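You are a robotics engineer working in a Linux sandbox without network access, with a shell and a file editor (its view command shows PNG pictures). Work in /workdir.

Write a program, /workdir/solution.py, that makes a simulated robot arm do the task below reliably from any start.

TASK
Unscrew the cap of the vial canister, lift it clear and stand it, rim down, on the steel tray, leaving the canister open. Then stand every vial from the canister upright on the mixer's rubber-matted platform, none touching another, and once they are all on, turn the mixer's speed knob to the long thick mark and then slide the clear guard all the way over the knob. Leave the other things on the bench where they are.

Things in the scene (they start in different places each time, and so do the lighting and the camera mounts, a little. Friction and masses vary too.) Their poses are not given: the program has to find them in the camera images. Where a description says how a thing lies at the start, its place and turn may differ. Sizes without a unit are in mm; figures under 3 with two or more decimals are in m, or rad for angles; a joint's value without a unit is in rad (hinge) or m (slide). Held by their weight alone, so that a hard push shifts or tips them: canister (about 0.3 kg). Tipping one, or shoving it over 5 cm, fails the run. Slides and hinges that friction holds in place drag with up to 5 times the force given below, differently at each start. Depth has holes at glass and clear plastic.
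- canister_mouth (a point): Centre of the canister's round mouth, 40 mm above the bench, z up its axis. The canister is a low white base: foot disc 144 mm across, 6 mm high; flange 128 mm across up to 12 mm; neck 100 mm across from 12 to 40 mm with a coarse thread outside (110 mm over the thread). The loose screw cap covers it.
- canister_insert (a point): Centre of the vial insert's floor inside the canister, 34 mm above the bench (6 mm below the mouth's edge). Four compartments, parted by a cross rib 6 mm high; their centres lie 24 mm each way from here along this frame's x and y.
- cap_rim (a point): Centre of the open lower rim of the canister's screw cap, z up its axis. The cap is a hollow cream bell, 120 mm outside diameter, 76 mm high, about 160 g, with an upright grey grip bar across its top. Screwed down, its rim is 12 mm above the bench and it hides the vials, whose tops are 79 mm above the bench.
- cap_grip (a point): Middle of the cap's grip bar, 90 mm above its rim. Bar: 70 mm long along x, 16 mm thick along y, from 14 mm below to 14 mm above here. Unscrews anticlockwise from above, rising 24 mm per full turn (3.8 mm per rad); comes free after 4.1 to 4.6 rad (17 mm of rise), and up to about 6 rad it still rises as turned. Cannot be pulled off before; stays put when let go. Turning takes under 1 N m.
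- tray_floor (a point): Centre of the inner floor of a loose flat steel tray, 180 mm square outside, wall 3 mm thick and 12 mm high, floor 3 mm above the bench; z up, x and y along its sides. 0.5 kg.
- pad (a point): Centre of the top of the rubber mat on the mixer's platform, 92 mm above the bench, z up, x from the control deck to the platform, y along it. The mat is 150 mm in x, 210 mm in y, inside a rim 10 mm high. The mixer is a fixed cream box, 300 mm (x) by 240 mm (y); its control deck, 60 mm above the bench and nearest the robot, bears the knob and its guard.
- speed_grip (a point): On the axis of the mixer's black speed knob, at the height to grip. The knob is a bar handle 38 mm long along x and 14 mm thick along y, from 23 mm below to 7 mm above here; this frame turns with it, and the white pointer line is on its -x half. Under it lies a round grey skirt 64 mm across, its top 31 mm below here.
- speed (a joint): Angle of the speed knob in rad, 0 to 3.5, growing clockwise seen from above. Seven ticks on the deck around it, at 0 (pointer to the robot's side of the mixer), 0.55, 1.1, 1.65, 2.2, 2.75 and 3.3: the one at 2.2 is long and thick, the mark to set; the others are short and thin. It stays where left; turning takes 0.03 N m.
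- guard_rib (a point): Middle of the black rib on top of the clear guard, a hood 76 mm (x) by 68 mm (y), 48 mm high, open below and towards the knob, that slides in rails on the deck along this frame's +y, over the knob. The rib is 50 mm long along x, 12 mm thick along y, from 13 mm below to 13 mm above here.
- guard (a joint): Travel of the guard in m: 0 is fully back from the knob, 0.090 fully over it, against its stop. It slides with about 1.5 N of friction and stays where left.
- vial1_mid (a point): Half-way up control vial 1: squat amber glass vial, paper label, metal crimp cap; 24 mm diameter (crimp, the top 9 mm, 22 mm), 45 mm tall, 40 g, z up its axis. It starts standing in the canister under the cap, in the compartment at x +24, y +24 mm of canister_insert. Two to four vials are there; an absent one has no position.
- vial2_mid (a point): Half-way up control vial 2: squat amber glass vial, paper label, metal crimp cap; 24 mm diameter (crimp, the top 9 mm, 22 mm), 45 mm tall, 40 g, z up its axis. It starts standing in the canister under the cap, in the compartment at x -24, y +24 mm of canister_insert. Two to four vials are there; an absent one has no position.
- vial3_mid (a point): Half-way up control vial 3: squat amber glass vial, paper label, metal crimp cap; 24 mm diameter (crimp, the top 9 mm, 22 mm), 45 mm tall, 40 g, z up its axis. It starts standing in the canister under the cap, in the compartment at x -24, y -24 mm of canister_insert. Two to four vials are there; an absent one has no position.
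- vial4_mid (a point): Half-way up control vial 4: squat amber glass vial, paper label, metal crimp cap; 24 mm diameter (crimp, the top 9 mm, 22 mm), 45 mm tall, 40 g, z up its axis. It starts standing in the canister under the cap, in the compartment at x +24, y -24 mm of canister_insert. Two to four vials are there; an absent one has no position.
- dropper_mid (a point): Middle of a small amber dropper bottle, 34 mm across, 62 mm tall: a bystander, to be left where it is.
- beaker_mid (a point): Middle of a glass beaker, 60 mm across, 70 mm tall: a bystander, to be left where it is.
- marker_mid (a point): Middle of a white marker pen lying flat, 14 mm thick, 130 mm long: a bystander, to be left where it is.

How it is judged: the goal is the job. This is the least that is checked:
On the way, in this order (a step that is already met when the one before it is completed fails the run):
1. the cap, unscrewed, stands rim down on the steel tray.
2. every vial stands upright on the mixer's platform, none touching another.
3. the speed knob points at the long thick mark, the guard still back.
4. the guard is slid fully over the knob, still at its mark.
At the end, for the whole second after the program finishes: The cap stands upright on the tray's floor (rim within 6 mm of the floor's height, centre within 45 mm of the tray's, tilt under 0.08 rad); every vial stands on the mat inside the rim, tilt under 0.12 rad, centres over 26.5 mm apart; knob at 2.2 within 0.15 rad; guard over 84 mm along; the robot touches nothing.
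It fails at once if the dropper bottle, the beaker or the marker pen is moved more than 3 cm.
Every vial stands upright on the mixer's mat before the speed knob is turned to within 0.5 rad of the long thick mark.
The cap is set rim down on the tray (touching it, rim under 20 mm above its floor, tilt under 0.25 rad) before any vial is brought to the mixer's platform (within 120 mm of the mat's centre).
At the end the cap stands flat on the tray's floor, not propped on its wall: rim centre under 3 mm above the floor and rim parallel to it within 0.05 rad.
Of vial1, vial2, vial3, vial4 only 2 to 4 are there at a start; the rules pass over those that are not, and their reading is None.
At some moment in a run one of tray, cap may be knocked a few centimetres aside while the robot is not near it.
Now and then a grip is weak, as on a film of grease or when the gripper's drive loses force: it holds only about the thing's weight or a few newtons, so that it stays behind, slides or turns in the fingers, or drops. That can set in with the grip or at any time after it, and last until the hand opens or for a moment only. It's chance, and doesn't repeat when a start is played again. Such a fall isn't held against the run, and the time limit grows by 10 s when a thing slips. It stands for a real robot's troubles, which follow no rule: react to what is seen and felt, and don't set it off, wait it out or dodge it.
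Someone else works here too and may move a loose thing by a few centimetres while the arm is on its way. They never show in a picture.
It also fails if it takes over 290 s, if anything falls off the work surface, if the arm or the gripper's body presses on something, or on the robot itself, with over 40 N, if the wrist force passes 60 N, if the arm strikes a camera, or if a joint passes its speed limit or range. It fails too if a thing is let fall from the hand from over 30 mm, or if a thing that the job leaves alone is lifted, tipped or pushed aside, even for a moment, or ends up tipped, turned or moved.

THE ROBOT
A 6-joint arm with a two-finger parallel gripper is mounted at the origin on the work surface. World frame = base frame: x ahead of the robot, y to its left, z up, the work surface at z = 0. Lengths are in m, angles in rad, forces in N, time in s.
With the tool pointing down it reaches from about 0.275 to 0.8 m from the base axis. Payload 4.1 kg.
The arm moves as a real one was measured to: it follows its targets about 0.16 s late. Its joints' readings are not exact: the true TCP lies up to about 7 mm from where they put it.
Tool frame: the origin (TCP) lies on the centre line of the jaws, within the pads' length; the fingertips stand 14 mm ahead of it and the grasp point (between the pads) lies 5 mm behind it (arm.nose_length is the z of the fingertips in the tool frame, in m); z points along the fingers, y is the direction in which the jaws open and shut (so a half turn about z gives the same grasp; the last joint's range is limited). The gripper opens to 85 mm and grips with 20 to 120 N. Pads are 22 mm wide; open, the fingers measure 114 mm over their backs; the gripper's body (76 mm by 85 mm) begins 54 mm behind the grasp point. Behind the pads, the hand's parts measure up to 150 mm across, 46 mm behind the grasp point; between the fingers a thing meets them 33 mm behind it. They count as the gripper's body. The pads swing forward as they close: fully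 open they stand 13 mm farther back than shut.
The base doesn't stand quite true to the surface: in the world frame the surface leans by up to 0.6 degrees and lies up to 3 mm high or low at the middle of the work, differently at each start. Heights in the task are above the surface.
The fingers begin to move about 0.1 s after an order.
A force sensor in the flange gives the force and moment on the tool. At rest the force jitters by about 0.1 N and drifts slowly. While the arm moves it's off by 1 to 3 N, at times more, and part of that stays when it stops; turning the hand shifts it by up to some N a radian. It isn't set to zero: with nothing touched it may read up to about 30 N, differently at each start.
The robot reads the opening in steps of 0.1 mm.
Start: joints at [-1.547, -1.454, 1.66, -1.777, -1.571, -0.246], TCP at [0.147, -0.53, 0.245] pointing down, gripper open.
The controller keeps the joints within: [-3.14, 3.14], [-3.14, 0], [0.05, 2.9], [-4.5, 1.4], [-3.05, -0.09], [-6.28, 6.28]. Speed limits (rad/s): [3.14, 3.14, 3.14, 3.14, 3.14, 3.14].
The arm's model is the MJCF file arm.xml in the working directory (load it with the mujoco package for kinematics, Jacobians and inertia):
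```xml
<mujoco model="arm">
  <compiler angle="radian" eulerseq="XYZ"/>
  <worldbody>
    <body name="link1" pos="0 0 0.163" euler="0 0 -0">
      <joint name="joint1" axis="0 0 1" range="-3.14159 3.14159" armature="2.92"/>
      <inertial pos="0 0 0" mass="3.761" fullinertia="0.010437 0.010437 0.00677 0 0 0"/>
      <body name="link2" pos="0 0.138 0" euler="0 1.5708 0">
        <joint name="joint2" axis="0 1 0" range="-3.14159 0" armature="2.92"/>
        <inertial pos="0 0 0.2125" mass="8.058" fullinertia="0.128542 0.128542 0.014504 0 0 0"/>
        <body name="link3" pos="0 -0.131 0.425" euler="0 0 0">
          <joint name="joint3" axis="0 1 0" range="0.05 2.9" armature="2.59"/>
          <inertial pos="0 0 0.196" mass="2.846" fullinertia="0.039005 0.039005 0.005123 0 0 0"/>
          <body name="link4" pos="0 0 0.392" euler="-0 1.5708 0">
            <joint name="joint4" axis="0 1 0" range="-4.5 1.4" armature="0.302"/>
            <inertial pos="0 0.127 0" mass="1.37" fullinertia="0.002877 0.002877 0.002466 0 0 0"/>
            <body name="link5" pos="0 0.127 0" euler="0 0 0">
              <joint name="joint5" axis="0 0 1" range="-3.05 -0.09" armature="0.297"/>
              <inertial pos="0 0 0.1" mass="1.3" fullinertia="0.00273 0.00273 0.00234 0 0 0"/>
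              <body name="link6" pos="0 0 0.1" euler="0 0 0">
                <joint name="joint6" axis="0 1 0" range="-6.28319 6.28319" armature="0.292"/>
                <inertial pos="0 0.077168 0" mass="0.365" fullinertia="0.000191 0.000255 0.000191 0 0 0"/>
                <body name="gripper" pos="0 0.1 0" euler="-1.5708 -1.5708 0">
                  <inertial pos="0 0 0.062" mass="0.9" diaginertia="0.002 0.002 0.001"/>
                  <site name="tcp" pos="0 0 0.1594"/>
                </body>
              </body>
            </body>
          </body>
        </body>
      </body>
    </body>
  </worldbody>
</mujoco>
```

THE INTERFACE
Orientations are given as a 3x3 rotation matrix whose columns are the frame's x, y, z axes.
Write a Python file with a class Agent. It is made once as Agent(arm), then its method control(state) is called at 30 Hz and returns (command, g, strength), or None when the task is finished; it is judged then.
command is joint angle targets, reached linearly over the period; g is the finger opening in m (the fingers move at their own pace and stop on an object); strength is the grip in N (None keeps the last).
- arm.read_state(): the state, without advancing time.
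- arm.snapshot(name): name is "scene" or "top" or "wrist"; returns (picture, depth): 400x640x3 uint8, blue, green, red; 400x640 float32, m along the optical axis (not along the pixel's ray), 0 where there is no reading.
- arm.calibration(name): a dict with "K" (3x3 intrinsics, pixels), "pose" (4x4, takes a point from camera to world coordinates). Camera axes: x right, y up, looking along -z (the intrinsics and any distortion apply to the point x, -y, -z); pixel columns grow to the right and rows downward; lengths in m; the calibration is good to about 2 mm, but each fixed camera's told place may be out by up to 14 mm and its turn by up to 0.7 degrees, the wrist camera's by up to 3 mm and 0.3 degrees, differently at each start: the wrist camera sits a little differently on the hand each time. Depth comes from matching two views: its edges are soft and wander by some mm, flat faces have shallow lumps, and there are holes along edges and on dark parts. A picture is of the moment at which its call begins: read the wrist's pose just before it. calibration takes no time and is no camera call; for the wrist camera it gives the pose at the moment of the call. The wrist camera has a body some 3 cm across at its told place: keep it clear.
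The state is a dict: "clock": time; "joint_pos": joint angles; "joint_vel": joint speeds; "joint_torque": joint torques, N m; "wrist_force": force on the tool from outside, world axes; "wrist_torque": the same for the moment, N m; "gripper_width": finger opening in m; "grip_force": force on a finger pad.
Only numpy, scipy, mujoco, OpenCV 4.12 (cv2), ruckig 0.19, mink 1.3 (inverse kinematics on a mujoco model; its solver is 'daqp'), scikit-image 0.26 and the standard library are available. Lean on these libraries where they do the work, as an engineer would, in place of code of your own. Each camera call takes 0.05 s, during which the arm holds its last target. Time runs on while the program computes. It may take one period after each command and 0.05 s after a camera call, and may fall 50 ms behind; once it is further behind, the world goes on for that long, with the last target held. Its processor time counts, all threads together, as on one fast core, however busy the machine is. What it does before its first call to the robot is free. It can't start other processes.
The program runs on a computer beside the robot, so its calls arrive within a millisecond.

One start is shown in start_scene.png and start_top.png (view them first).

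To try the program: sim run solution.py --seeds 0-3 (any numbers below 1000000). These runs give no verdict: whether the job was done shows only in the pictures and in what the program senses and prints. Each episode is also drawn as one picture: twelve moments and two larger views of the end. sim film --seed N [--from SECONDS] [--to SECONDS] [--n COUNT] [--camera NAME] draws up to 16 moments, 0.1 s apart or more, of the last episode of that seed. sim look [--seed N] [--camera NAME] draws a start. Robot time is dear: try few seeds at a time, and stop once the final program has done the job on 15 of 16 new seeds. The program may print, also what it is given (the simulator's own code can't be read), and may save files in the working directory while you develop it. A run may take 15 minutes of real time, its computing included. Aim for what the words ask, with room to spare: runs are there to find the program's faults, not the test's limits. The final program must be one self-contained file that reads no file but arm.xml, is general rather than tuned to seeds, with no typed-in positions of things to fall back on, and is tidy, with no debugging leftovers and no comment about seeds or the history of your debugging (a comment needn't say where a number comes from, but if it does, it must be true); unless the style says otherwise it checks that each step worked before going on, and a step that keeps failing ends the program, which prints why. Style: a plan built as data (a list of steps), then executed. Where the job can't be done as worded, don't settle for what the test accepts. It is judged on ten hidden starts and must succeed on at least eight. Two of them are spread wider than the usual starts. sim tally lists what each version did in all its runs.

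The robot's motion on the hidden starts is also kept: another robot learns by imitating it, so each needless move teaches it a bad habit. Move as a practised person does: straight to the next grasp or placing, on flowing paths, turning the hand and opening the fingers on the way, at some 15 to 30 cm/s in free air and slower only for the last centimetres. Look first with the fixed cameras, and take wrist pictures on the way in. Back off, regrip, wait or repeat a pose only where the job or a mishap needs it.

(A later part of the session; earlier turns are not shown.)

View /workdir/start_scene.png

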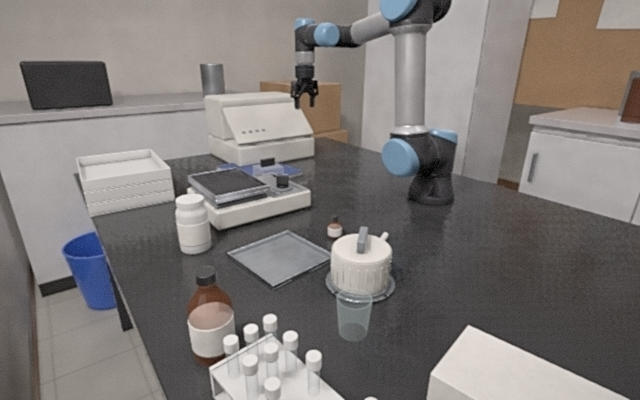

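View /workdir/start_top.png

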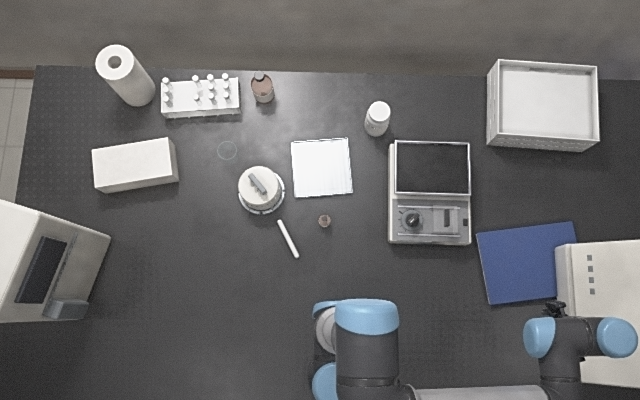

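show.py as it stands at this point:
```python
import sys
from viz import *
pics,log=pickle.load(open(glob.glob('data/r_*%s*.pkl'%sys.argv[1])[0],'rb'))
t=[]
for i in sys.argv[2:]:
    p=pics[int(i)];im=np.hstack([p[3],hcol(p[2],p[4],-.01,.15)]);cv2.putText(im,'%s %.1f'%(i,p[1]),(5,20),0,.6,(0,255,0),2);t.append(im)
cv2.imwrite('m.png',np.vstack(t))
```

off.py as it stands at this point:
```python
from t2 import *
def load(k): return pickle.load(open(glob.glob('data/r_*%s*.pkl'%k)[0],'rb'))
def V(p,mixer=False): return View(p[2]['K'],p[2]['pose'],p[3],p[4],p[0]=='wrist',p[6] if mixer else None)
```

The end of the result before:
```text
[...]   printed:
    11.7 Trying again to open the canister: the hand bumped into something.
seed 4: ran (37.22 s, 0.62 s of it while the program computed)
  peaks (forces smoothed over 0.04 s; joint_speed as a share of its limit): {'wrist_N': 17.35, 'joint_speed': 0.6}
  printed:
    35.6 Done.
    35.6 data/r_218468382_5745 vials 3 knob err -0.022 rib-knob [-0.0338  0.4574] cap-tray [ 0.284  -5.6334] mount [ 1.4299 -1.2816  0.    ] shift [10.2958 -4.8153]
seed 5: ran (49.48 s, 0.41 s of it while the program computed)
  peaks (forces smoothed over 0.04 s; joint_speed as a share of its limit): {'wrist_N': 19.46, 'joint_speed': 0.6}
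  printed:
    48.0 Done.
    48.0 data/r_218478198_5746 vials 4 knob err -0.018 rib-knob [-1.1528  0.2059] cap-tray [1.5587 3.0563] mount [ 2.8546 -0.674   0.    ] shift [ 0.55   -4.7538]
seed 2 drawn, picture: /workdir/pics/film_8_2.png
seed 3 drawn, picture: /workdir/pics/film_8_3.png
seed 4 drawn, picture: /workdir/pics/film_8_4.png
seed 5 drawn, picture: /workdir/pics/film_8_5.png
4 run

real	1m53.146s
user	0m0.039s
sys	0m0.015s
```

```bash
cd /workdir; sim film --seed 3 --from 9.2 --to 11.74 --n 12 --camera wrist; cp $(ls -t pics/*.png | head -1) m2.png; python show.py 3642 26 10; ls data
```

View /workdir/pics/film_8_3.png

View /workdir/m.png

```text
picture: /workdir/pics/part_0_3.png
ex1.pkl
r_217844396_3642.pkl
r_217844396_3642.txt
r_218468382_5745.pkl
r_218468382_5745.txt
r_218478198_5746.pkl
r_218478198_5746.txt
r_218483877_5742.pkl
r_218483877_5742.txt
s_1799215702622333.pkl
s_1799215702636618.pkl
```

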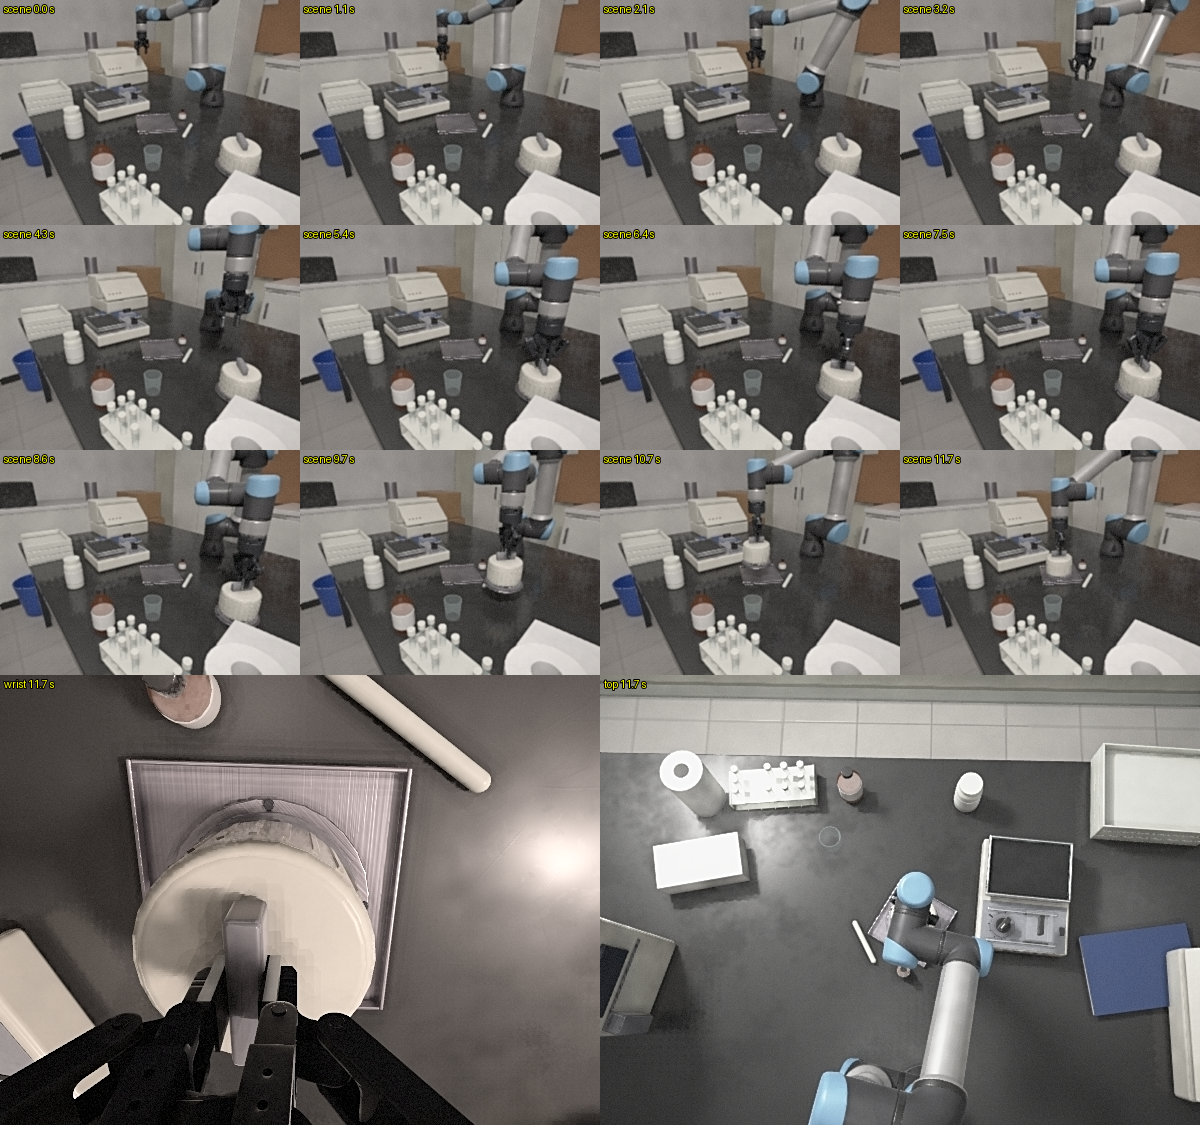

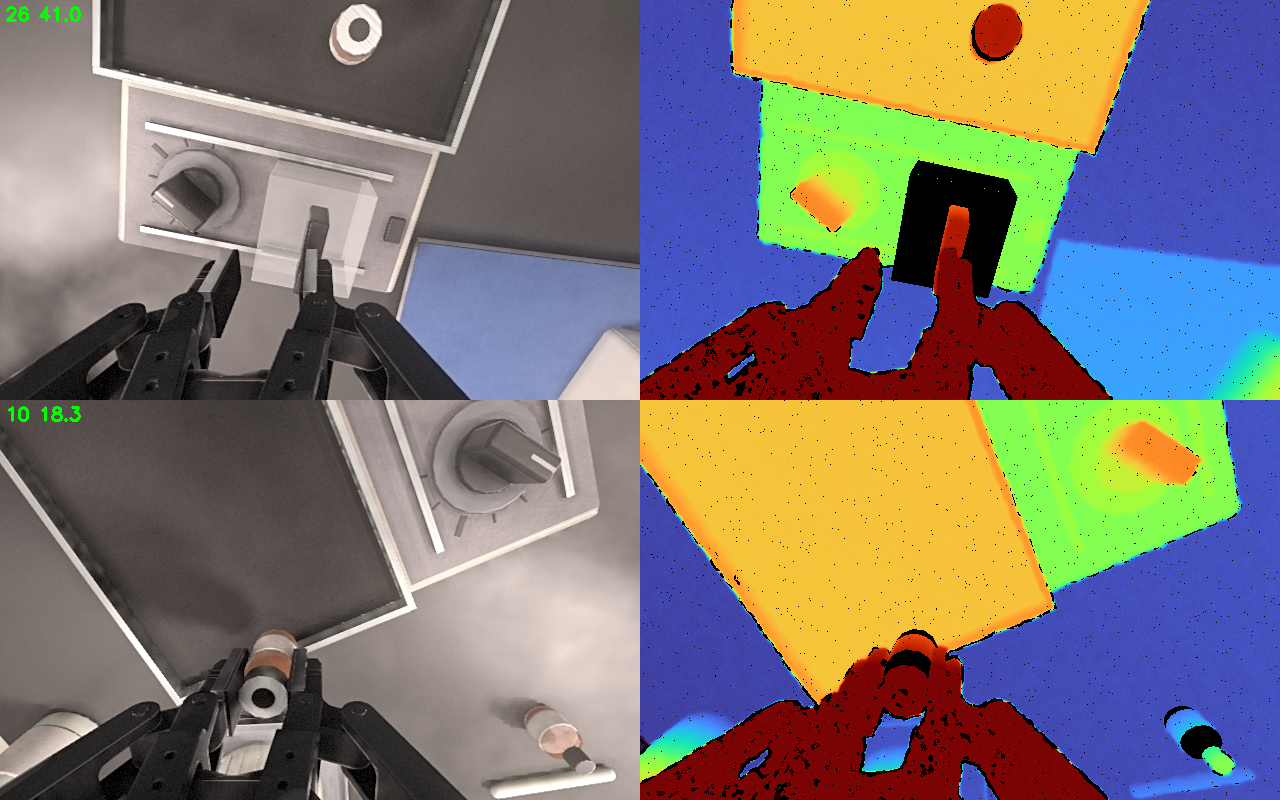

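```bash
cd /workdir; cat > uns.py <<'E'
from off import *
import sys
for k in sys.argv[1:]:
    pics,log=load(k);print(k)
    i0=[i for i,l in enumerate(log) if l[4]=='grip'][0];f0=log[i0][0]['wrist_force'];m0=log[i0][0]['wrist_torque'];p0=log[i0][1]
    for l in log[i0+4:i0+24:2]+log[i0+24:i0+135:6]:
        st=l[0];q=st['joint_pos'];y=q[0]-q[5]-p0[3]
        print('%.2f turn %.2f dz %.2f'%(st['clock'],y,(l[2][2,3]-p0[2]-y*THREAD_PITCH)*1e3),(st['wrist_force']-f0).round(1),(st['wrist_torque']-m0).round(2)[2],'w%.1f'%(st['gripper_width']*1e3),l[4])
E
python uns.py 3642 5742 5746
```

```text
3642
5.61 turn -0.00 dz 1.43 [-0.3  0.4  0.9] -0.03 w38.5 grip
5.67 turn -0.00 dz 0.58 [-0.1  0.5  1.2] -0.02 w28.7 grip
5.74 turn -0.00 dz 0.25 [-0.5  0.3  1.4] -0.02 w18.7 grip
5.81 turn 0.00 dz 0.36 [-0.7 -0.2  5.1] -0.02 w14.7 after grip
5.88 turn 0.00 dz 0.36 [-1.3 -0.6  6.6] -0.05 w14.7 after grip
5.94 turn 0.00 dz 0.35 [-0.7  0.2  6.3] -0.09 w14.7 after grip
6.01 turn 0.01 dz 0.31 [-0.7  0.1  6. ] -0.1 w14.7 after grip
6.08 turn 0.04 dz 0.21 [ 0.4 -0.1  6.8] -0.09 w14.7 after grip
6.14 turn 0.09 dz 0.02 [-0.2  1.   5.5] -0.1 w14.7 after grip
6.21 turn 0.16 dz -0.22 [-0.6  1.2  4.3] -0.05 w14.7 after grip
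6.28 turn 0.25 dz -0.53 [-0.5  1.2  0.9] -0.05 w14.7 after grip
6.47 turn 0.61 dz -0.66 [0.4 2.2 0.6] -0.1 w14.7 after grip
6.67 turn 0.98 dz -0.67 [-3.3  2.6  1.5] -0.03 w14.7 after grip
6.88 turn 1.36 dz -0.76 [-3.7  3.   0.9] 0.0 w14.7 after grip
7.08 turn 1.74 dz -0.80 [-6.6  2.5  1.5] 0.04 w14.7 after grip
7.28 turn 2.12 dz -0.83 [-7.   0.1  0.1] 0.09 w14.7 after grip
7.47 turn 2.50 dz -0.86 [-8.1 -0.6  1.6] 0.16 w14.7 after grip
7.67 turn 2.88 dz -0.87 [-7.7 -3.5  0.3] 0.18 w14.7 after grip
7.88 turn 3.26 dz -0.89 [-7.1 -3.8 -0.6] 0.22 w14.7 after grip
8.07 turn 3.64 dz -0.89 [-7.  -3.8  0.3] 0.18 w14.7 after grip
8.28 turn 4.02 dz -0.86 [-5.5 -6.4  0. ] 0.2 w14.7 after grip
8.47 turn 4.40 dz -0.85 [-2.5 -6.  -1. ] 0.15 w14.7 after grip
8.68 turn 4.75 dz -0.77 [-1.9 -5.6 -1. ] 0.11 w14.7 after grip
8.88 turn 4.92 dz -0.64 [-1.8 -4.9  0.3] 0.1 w14.7 fly
9.07 turn 4.95 dz 1.07 [-1.4 -5.2 -1.6] 0.09 w14.7 fly
9.28 turn 4.95 dz 24.64 [-1.7 -3.8 -1.3] 0.08 w14.7 fly
9.47 turn 4.95 dz 54.98 [-2.1 -4.1  0.7] 0.11 w14.7 fly
9.68 turn 4.95 dz 61.86 [-1.1 -3.8 -0.7] 0.1 w14.7 fly
9.88 turn 4.95 dz 62.38 [-1.6 -4.4  0.5] 0.09 w14.7 fly
5742
4.38 turn -0.00 dz 1.49 [0.8 0.  0.7] 0.0 w38.5 grip
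4.44 turn -0.00 dz 0.61 [1.2 0.4 0.8] -0.01 w28.7 grip
4.51 turn -0.00 dz 0.25 [0.9 0.7 1.2] 0.0 w18.7 grip
4.58 turn 0.00 dz 0.39 [0.8 0.8 6.8] -0.0 w14.8 after grip
4.64 turn 0.00 dz 0.39 [-0.1  0.5  8.1] -0.03 w14.8 after grip
4.71 turn 0.00 dz 0.37 [0.7 0.1 7.4] -0.1 w14.8 after grip
4.78 turn 0.01 dz 0.34 [2.  0.2 6.1] -0.08 w14.8 after grip
4.84 turn 0.04 dz 0.23 [0.9 0.9 6.2] -0.09 w14.8 after grip
4.91 turn 0.09 dz 0.05 [ 0.2 -0.4  5.2] -0.09 w14.8 after grip
4.97 turn 0.16 dz -0.20 [-0.2 -0.4  2.5] -0.04 w14.8 after grip
5.04 turn 0.25 dz -0.51 [-1.1 -0.6 -0.1] -0.02 w14.8 after grip
5.24 turn 0.61 dz -0.67 [ 0.9 -0.5  0.4] -0.04 w14.8 after grip
5.44 turn 0.98 dz -0.68 [1.5 0.5 0.1] -0.03 w14.8 after grip
5.64 turn 1.36 dz -0.69 [ 2.8  1.9 -0.2] -0.04 w14.8 after grip
5.84 turn 1.74 dz -0.72 [2.6 1.7 0.1] -0.04 w14.8 after grip
6.04 turn 2.12 dz -0.75 [ 1.9  3.7 -0.3] -0.06 w14.8 after grip
6.24 turn 2.50 dz -0.78 [ 1.8  2.5 -1. ] -0.08 w14.8 after grip
6.44 turn 2.88 dz -0.80 [ 1.3  3.6 -0.2] -0.13 w14.8 after grip
6.64 turn 3.26 dz -0.82 [-0.7  3.6 -1.1] -0.12 w14.8 after grip
6.84 turn 3.64 dz -0.84 [ 0.7  3.8 -0.4] -0.12 w14.8 after grip
7.04 turn 4.02 dz -0.88 [-1.3  4.2 -1.1] -0.1 w14.8 after grip
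7.24 turn 4.40 dz -0.92 [-1.8  2.2 -0.7] -0.09 w14.8 after grip
7.44 turn 4.75 dz -0.85 [-1.2  1.  -1.1] -0.07 w14.8 after grip
7.64 turn 4.92 dz -0.65 [-1.   1.2 -1.2] -0.05 w14.8 fly
7.84 turn 4.95 dz 1.08 [-1.9  0.6 -3. ] -0.06 w14.8 fly
8.04 turn 4.95 dz 24.63 [-1.1  2.7 -1.4] -0.06 w14.8 fly
8.24 turn 4.95 dz 54.46 [-1.6  0.9 -0.3] -0.04 w14.8 fly
8.44 turn 4.95 dz 60.97 [ 0.4 -0.9 -1.3] -0.06 w14.8 fly
8.64 turn 4.95 dz 61.59 [ 0.4 -0.3 -1.1] -0.07 w14.8 fly
5746
4.71 turn 0.00 dz 1.34 [-0.1  0.1  0.2] 0.0 w38.5 grip
4.78 turn 0.00 dz 0.55 [-0.4 -0.   0.2] -0.01 w28.7 grip
4.84 turn 0.00 dz 0.22 [-0.2  0.2  0.3] -0.0 w18.7 grip
4.91 turn 0.00 dz 0.36 [-1.  -0.4  2.7] 0.0 w14.8 after grip
4.97 turn 0.00 dz 0.35 [-1.7 -0.5  4.4] -0.01 w14.8 after grip
5.04 turn 0.00 dz 0.34 [-0.   0.5  3.8] -0.06 w14.8 after grip
5.11 turn 0.01 dz 0.30 [0.  0.7 4.1] -0.05 w14.8 after grip
5.17 turn 0.04 dz 0.20 [-0.2  0.   4.7] -0.05 w14.8 after grip
5.24 turn 0.09 dz 0.02 [-0.7 -0.5  4.6] -0.02 w14.8 after grip
5.31 turn 0.16 dz -0.23 [ 0.8 -0.9  1. ] 0.01 w14.8 after grip
5.38 turn 0.25 dz -0.49 [-0.9  0.1 -0.1] 0.08 w14.8 after grip
5.58 turn 0.61 dz -0.68 [ 0.4 -1.  -0.6] 0.26 w14.8 after grip
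5.78 turn 0.98 dz -0.74 [-1.7 -0.7  0.6] 0.52 w14.8 after grip
5.97 turn 1.36 dz -0.77 [-1.5 -2.3 -0.4] 0.75 w14.8 after grip
6.17 turn 1.74 dz -0.77 [-1.2 -3.6 -0.7] 0.94 w14.8 after grip
6.38 turn 2.12 dz -0.78 [-1.  -3.2 -0.7] 1.08 w14.8 after grip
6.58 turn 2.50 dz -0.80 [ 0.3 -4.6 -1.2] 1.1 w14.8 after grip
6.78 turn 2.88 dz -0.83 [-0.8 -4.4 -1.4] 1.01 w14.8 after grip
6.97 turn 3.26 dz -0.87 [ 0.6 -3.1 -2.1] 0.82 w14.8 after grip
7.17 turn 3.64 dz -0.92 [ 0.  -3.  -0.9] 0.66 w14.8 after grip
7.38 turn 4.02 dz -0.94 [ 2.9 -3.2 -2.2] 0.45 w14.8 after grip
7.58 turn 4.40 dz -0.95 [ 1.9 -2.8 -2.5] 0.19 w14.8 after grip
7.78 turn 4.75 dz -0.86 [ 2.3 -0.6 -1.5] 0.04 w14.8 after grip
7.97 turn 4.92 dz -0.67 [ 2.9 -0.1 -1.7] -0.03 w14.8 fly
8.18 turn 4.95 dz 1.02 [ 2.2 -0.7 -2.4] -0.06 w14.8 fly
8.38 turn 4.95 dz 24.59 [ 3.1 -1.8 -3.7] -0.09 w14.8 fly
8.57 turn 4.95 dz 54.56 [ 3.   1.4 -0.7] -0.03 w14.8 fly
8.78 turn 4.95 dz 61.12 [ 3.2  0.8 -1.1] -0.06 w14.8 fly
8.97 turn 4.95 dz 61.67 [ 2.4 -0.8 -1.2] -0.05 w14.8 fly
```

```bash
cd /workdir; cat dev.py > ex2.py; cat >> ex2.py <<'E'
def unscrew(self):
    hand, start = self.hand, self.hand.pose.copy()
    free=hand.usual_force[2];give=0.
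    yield from hand.wait(.5); self.wrist_view()
    for k in range(45):
        give+=0.0001*(hand.force[2]-free-12)*DT;hand.lift.rest_at([start[2]+give]);yield from hand.tick()
    hand.aim_level(start + [0, 0, 0, self.turn_left(), 0, 0]);k=0
    while hand.level.time_left:
        yield from hand.tick();k+=1
        give+=0.0001*(hand.force[2]-free-12)*DT
        rise = THREAD_PITCH * (hand.pose[3] - start[3])
        hand.lift.rest_at([start[2] + rise+give])
        if k%20==0: self.wrist_view()
    yield from hand.wait(.5); self.wrist_view()
    hand.aim_height(hand.pose[2]+.015,.02);yield from hand.finish();yield from hand.wait(.3); self.wrist_view()
    self.cap_placed=True
PLAN[1:]=[Step('x',(Job.grip_cap,unscrew),lambda j:j.cap_placed)]
E
sim run ex2.py --seeds 3; sed -i 's/i0+135:6/i0+235:4/' uns.py; k=$(ls -t data/r_*.pkl | head -1 | sed 's/.*r_//;s/.pkl//'); python uns.py $k; python -c "
from off import *
pics,log=load('$k');I=[p[3] for p in pics if p[0]=='wrist'][-9:]
cv2.imwrite('m.png',np.vstack([np.hstack(I[i:i+3]) for i in (0,3,6)]))"
```

View /workdir/m.png

```text
seed 3: ran (13.83 s, 0.05 s of it while the program computed)
  peaks (forces smoothed over 0.04 s; joint_speed as a share of its limit): {'wrist_N': 11.5, 'joint_speed': 0.6}; upsets: ['tray was moved 25 mm at 2.2 s']
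  printed:
    12.4 Done.
    12.4 data/r_218586322_14993 vials 0 knob err -1.500 rib-knob [  0. -90.] cap-tray [-16.5175 428.2688] mount [ 1.3096 -1.1238  0.    ] shift [4.2139 6.8514]
seed 3 drawn, picture: /workdir/pics/film_9_3.png
1 run
218586322_14993
5.18 turn 0.00 dz 1.26 [-0.6  0.5  0.2] 0.0 w38.5 grip
5.25 turn 0.00 dz 0.52 [-0.7  0.8  0.6] 0.0 w28.7 grip
5.32 turn 0.00 dz 0.21 [-0.8  0.6  1.2] 0.0 w18.7 grip
5.38 turn -0.00 dz 0.39 [-1.3  0.8  3.4] -0.01 w14.7 after grip
5.45 turn 0.00 dz 0.36 [-1.6  0.9  4.8] -0.01 w14.7 after grip
5.52 turn 0.00 dz 0.36 [-1.8  1.3  4.8] -0.02 w14.7 after grip
5.58 turn 0.00 dz 0.36 [-1.7  0.7  4.7] -0.02 w14.7 after grip
5.65 turn 0.00 dz 0.36 [-1.5  0.7  4.7] -0.02 w14.7 after grip
5.72 turn 0.00 dz 0.35 [-1.8  0.5  4.9] -0.01 w14.7 after grip
5.78 turn 0.00 dz 0.35 [-1.6  0.6  4.7] -0.03 w14.7 after grip
5.85 turn 0.00 dz 0.36 [-1.6  0.9  4.4] -0.02 w14.7 after grip
6.03 turn 0.00 dz 0.35 [-1.9  0.7  5.5] -0.03 w14.7 after grip
6.17 turn 0.00 dz 0.34 [-2.5  0.5  6.5] -0.03 w14.7 after grip
6.30 turn 0.00 dz 0.32 [-2.6 -0.3  7.6] -0.02 w14.7 after grip
6.43 turn 0.00 dz 0.31 [-2.7 -0.2  8.4] -0.02 w14.7 after grip
6.57 turn 0.00 dz 0.30 [-2.8 -0.1  9.3] -0.0 w14.7 after grip
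6.70 turn 0.00 dz 0.28 [-3.1 -0.5 10.1] -0.0 w14.7 after grip
6.83 turn 0.00 dz 0.28 [-3.5 -0.4 10.5] -0.02 w14.7 after grip
6.97 turn 0.00 dz 0.27 [-3.2 -0.6 10.9] -0.03 w14.7 after grip
7.10 turn 0.00 dz 0.26 [-3.8 -0.6 11.3] -0.02 w14.7 after grip
7.23 turn 0.00 dz 0.27 [-3.7 -1.2 11.7] -0.03 w14.7 after grip
7.37 turn 0.00 dz 0.26 [-3.8 -0.9 11.9] -0.03 w14.7 after grip
7.50 turn 0.00 dz 0.26 [-3.9 -1.2 12.1] -0.04 w14.7 after grip
7.63 turn 0.01 dz 0.22 [-0.6  0.7  9.6] -0.16 w14.7 after grip
7.77 turn 0.09 dz -0.03 [-1.1  0.2  7.1] -0.11 w14.7 after grip
7.90 turn 0.25 dz -0.55 [-2.4 -0.9  5.6] -0.09 w14.7 after grip
8.03 turn 0.48 dz -0.93 [-0.9  0.1  1.5] -0.05 w14.7 after grip
8.22 turn 0.78 dz -1.23 [-1.6  1.4 -0. ] -0.07 w14.7 after grip
8.35 turn 0.99 dz -1.38 [-0.2  1.4  0.9] -0.06 w14.7 after grip
8.48 turn 1.24 dz -1.54 [-0.9  1.7  0.4] -0.07 w14.7 after grip
8.62 turn 1.49 dz -1.71 [-1.6  1.9 -0.4] -0.01 w14.7 after grip
8.75 turn 1.74 dz -1.86 [-2.   2.5 -0.1] -0.08 w14.7 after grip
8.93 turn 2.05 dz -2.06 [-1.3  2.   0.5] -0.09 w14.7 after grip
9.07 turn 2.26 dz -2.21 [-1.6  2.9 -0.2] -0.07 w14.7 after grip
9.20 turn 2.51 dz -2.42 [-3.1  1.6  0.3] -0.1 w14.7 after grip
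9.33 turn 2.76 dz -2.65 [-3.8  0.3 -1. ] -0.09 w14.7 after grip
9.47 turn 3.01 dz -2.98 [-2.9 -0.  -2.1] -0.08 w14.7 after grip
9.65 turn 3.31 dz -3.33 [-3.   0.1 -3.8] -0.09 w14.7 after grip
9.78 turn 3.53 dz -3.57 [-3.2  0.7 -4. ] -0.09 w14.7 after grip
9.92 turn 3.77 dz -3.80 [-2.8  0.1 -3.4] -0.1 w14.7 after grip
10.05 turn 4.02 dz -4.16 [-2.8  0.6 -6. ] -0.06 w14.7 after grip
10.18 turn 4.28 dz -4.41 [-2.7 -0.3 -5.6] -0.06 w14.7 after grip
10.37 turn 4.58 dz -4.68 [-4.   0.1 -5.9] -0.08 w14.7 after grip
10.50 turn 4.76 dz -4.85 [-3.1 -0.6 -3.7] -0.06 w14.7 after grip
10.63 turn 4.89 dz -4.98 [-2.5 -0.9 -5.6] -0.02 w14.7 after grip
10.77 turn 4.94 dz -5.16 [-1.7 -0.9 -5.4] -0.05 w14.7 after grip
10.90 turn 4.95 dz -5.33 [-1.9 -0.9 -5.1] -0.06 w14.7 after grip
11.03 turn 4.95 dz -5.35 [-2.  -0.5 -4.8] -0.04 w14.7 after grip
11.17 turn 4.95 dz -5.36 [-1.7 -0.5 -4.8] -0.06 w14.7 after grip
11.35 turn 4.95 dz -5.33 [-1.9 -0.3 -5.1] -0.05 w14.7 after grip
11.48 turn 4.95 dz -4.14 [-2.8 -0.5 -5.7] -0.05 w14.7 after grip
11.62 turn 4.95 dz -1.77 [-2.  -0.6 -4.9] -0.05 w14.7 after grip
11.75 turn 4.95 dz 0.85 [-2.1 -0.7 -5.7] -0.04 w14.7 after grip
11.88 turn 4.95 dz 3.51 [-1.5 -0.4 -5.1] -0.03 w14.7 after grip
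12.02 turn 4.95 dz 6.18 [-2.  -0.4 -5.3] -0.05 w14.7 after grip
12.15 turn 4.95 dz 8.59 [-1.8 -0.5 -5. ] -0.05 w14.7 after grip
12.28 turn 4.95 dz 9.45 [-1.6 -0.7 -5.2] -0.04 w14.7 after grip
```

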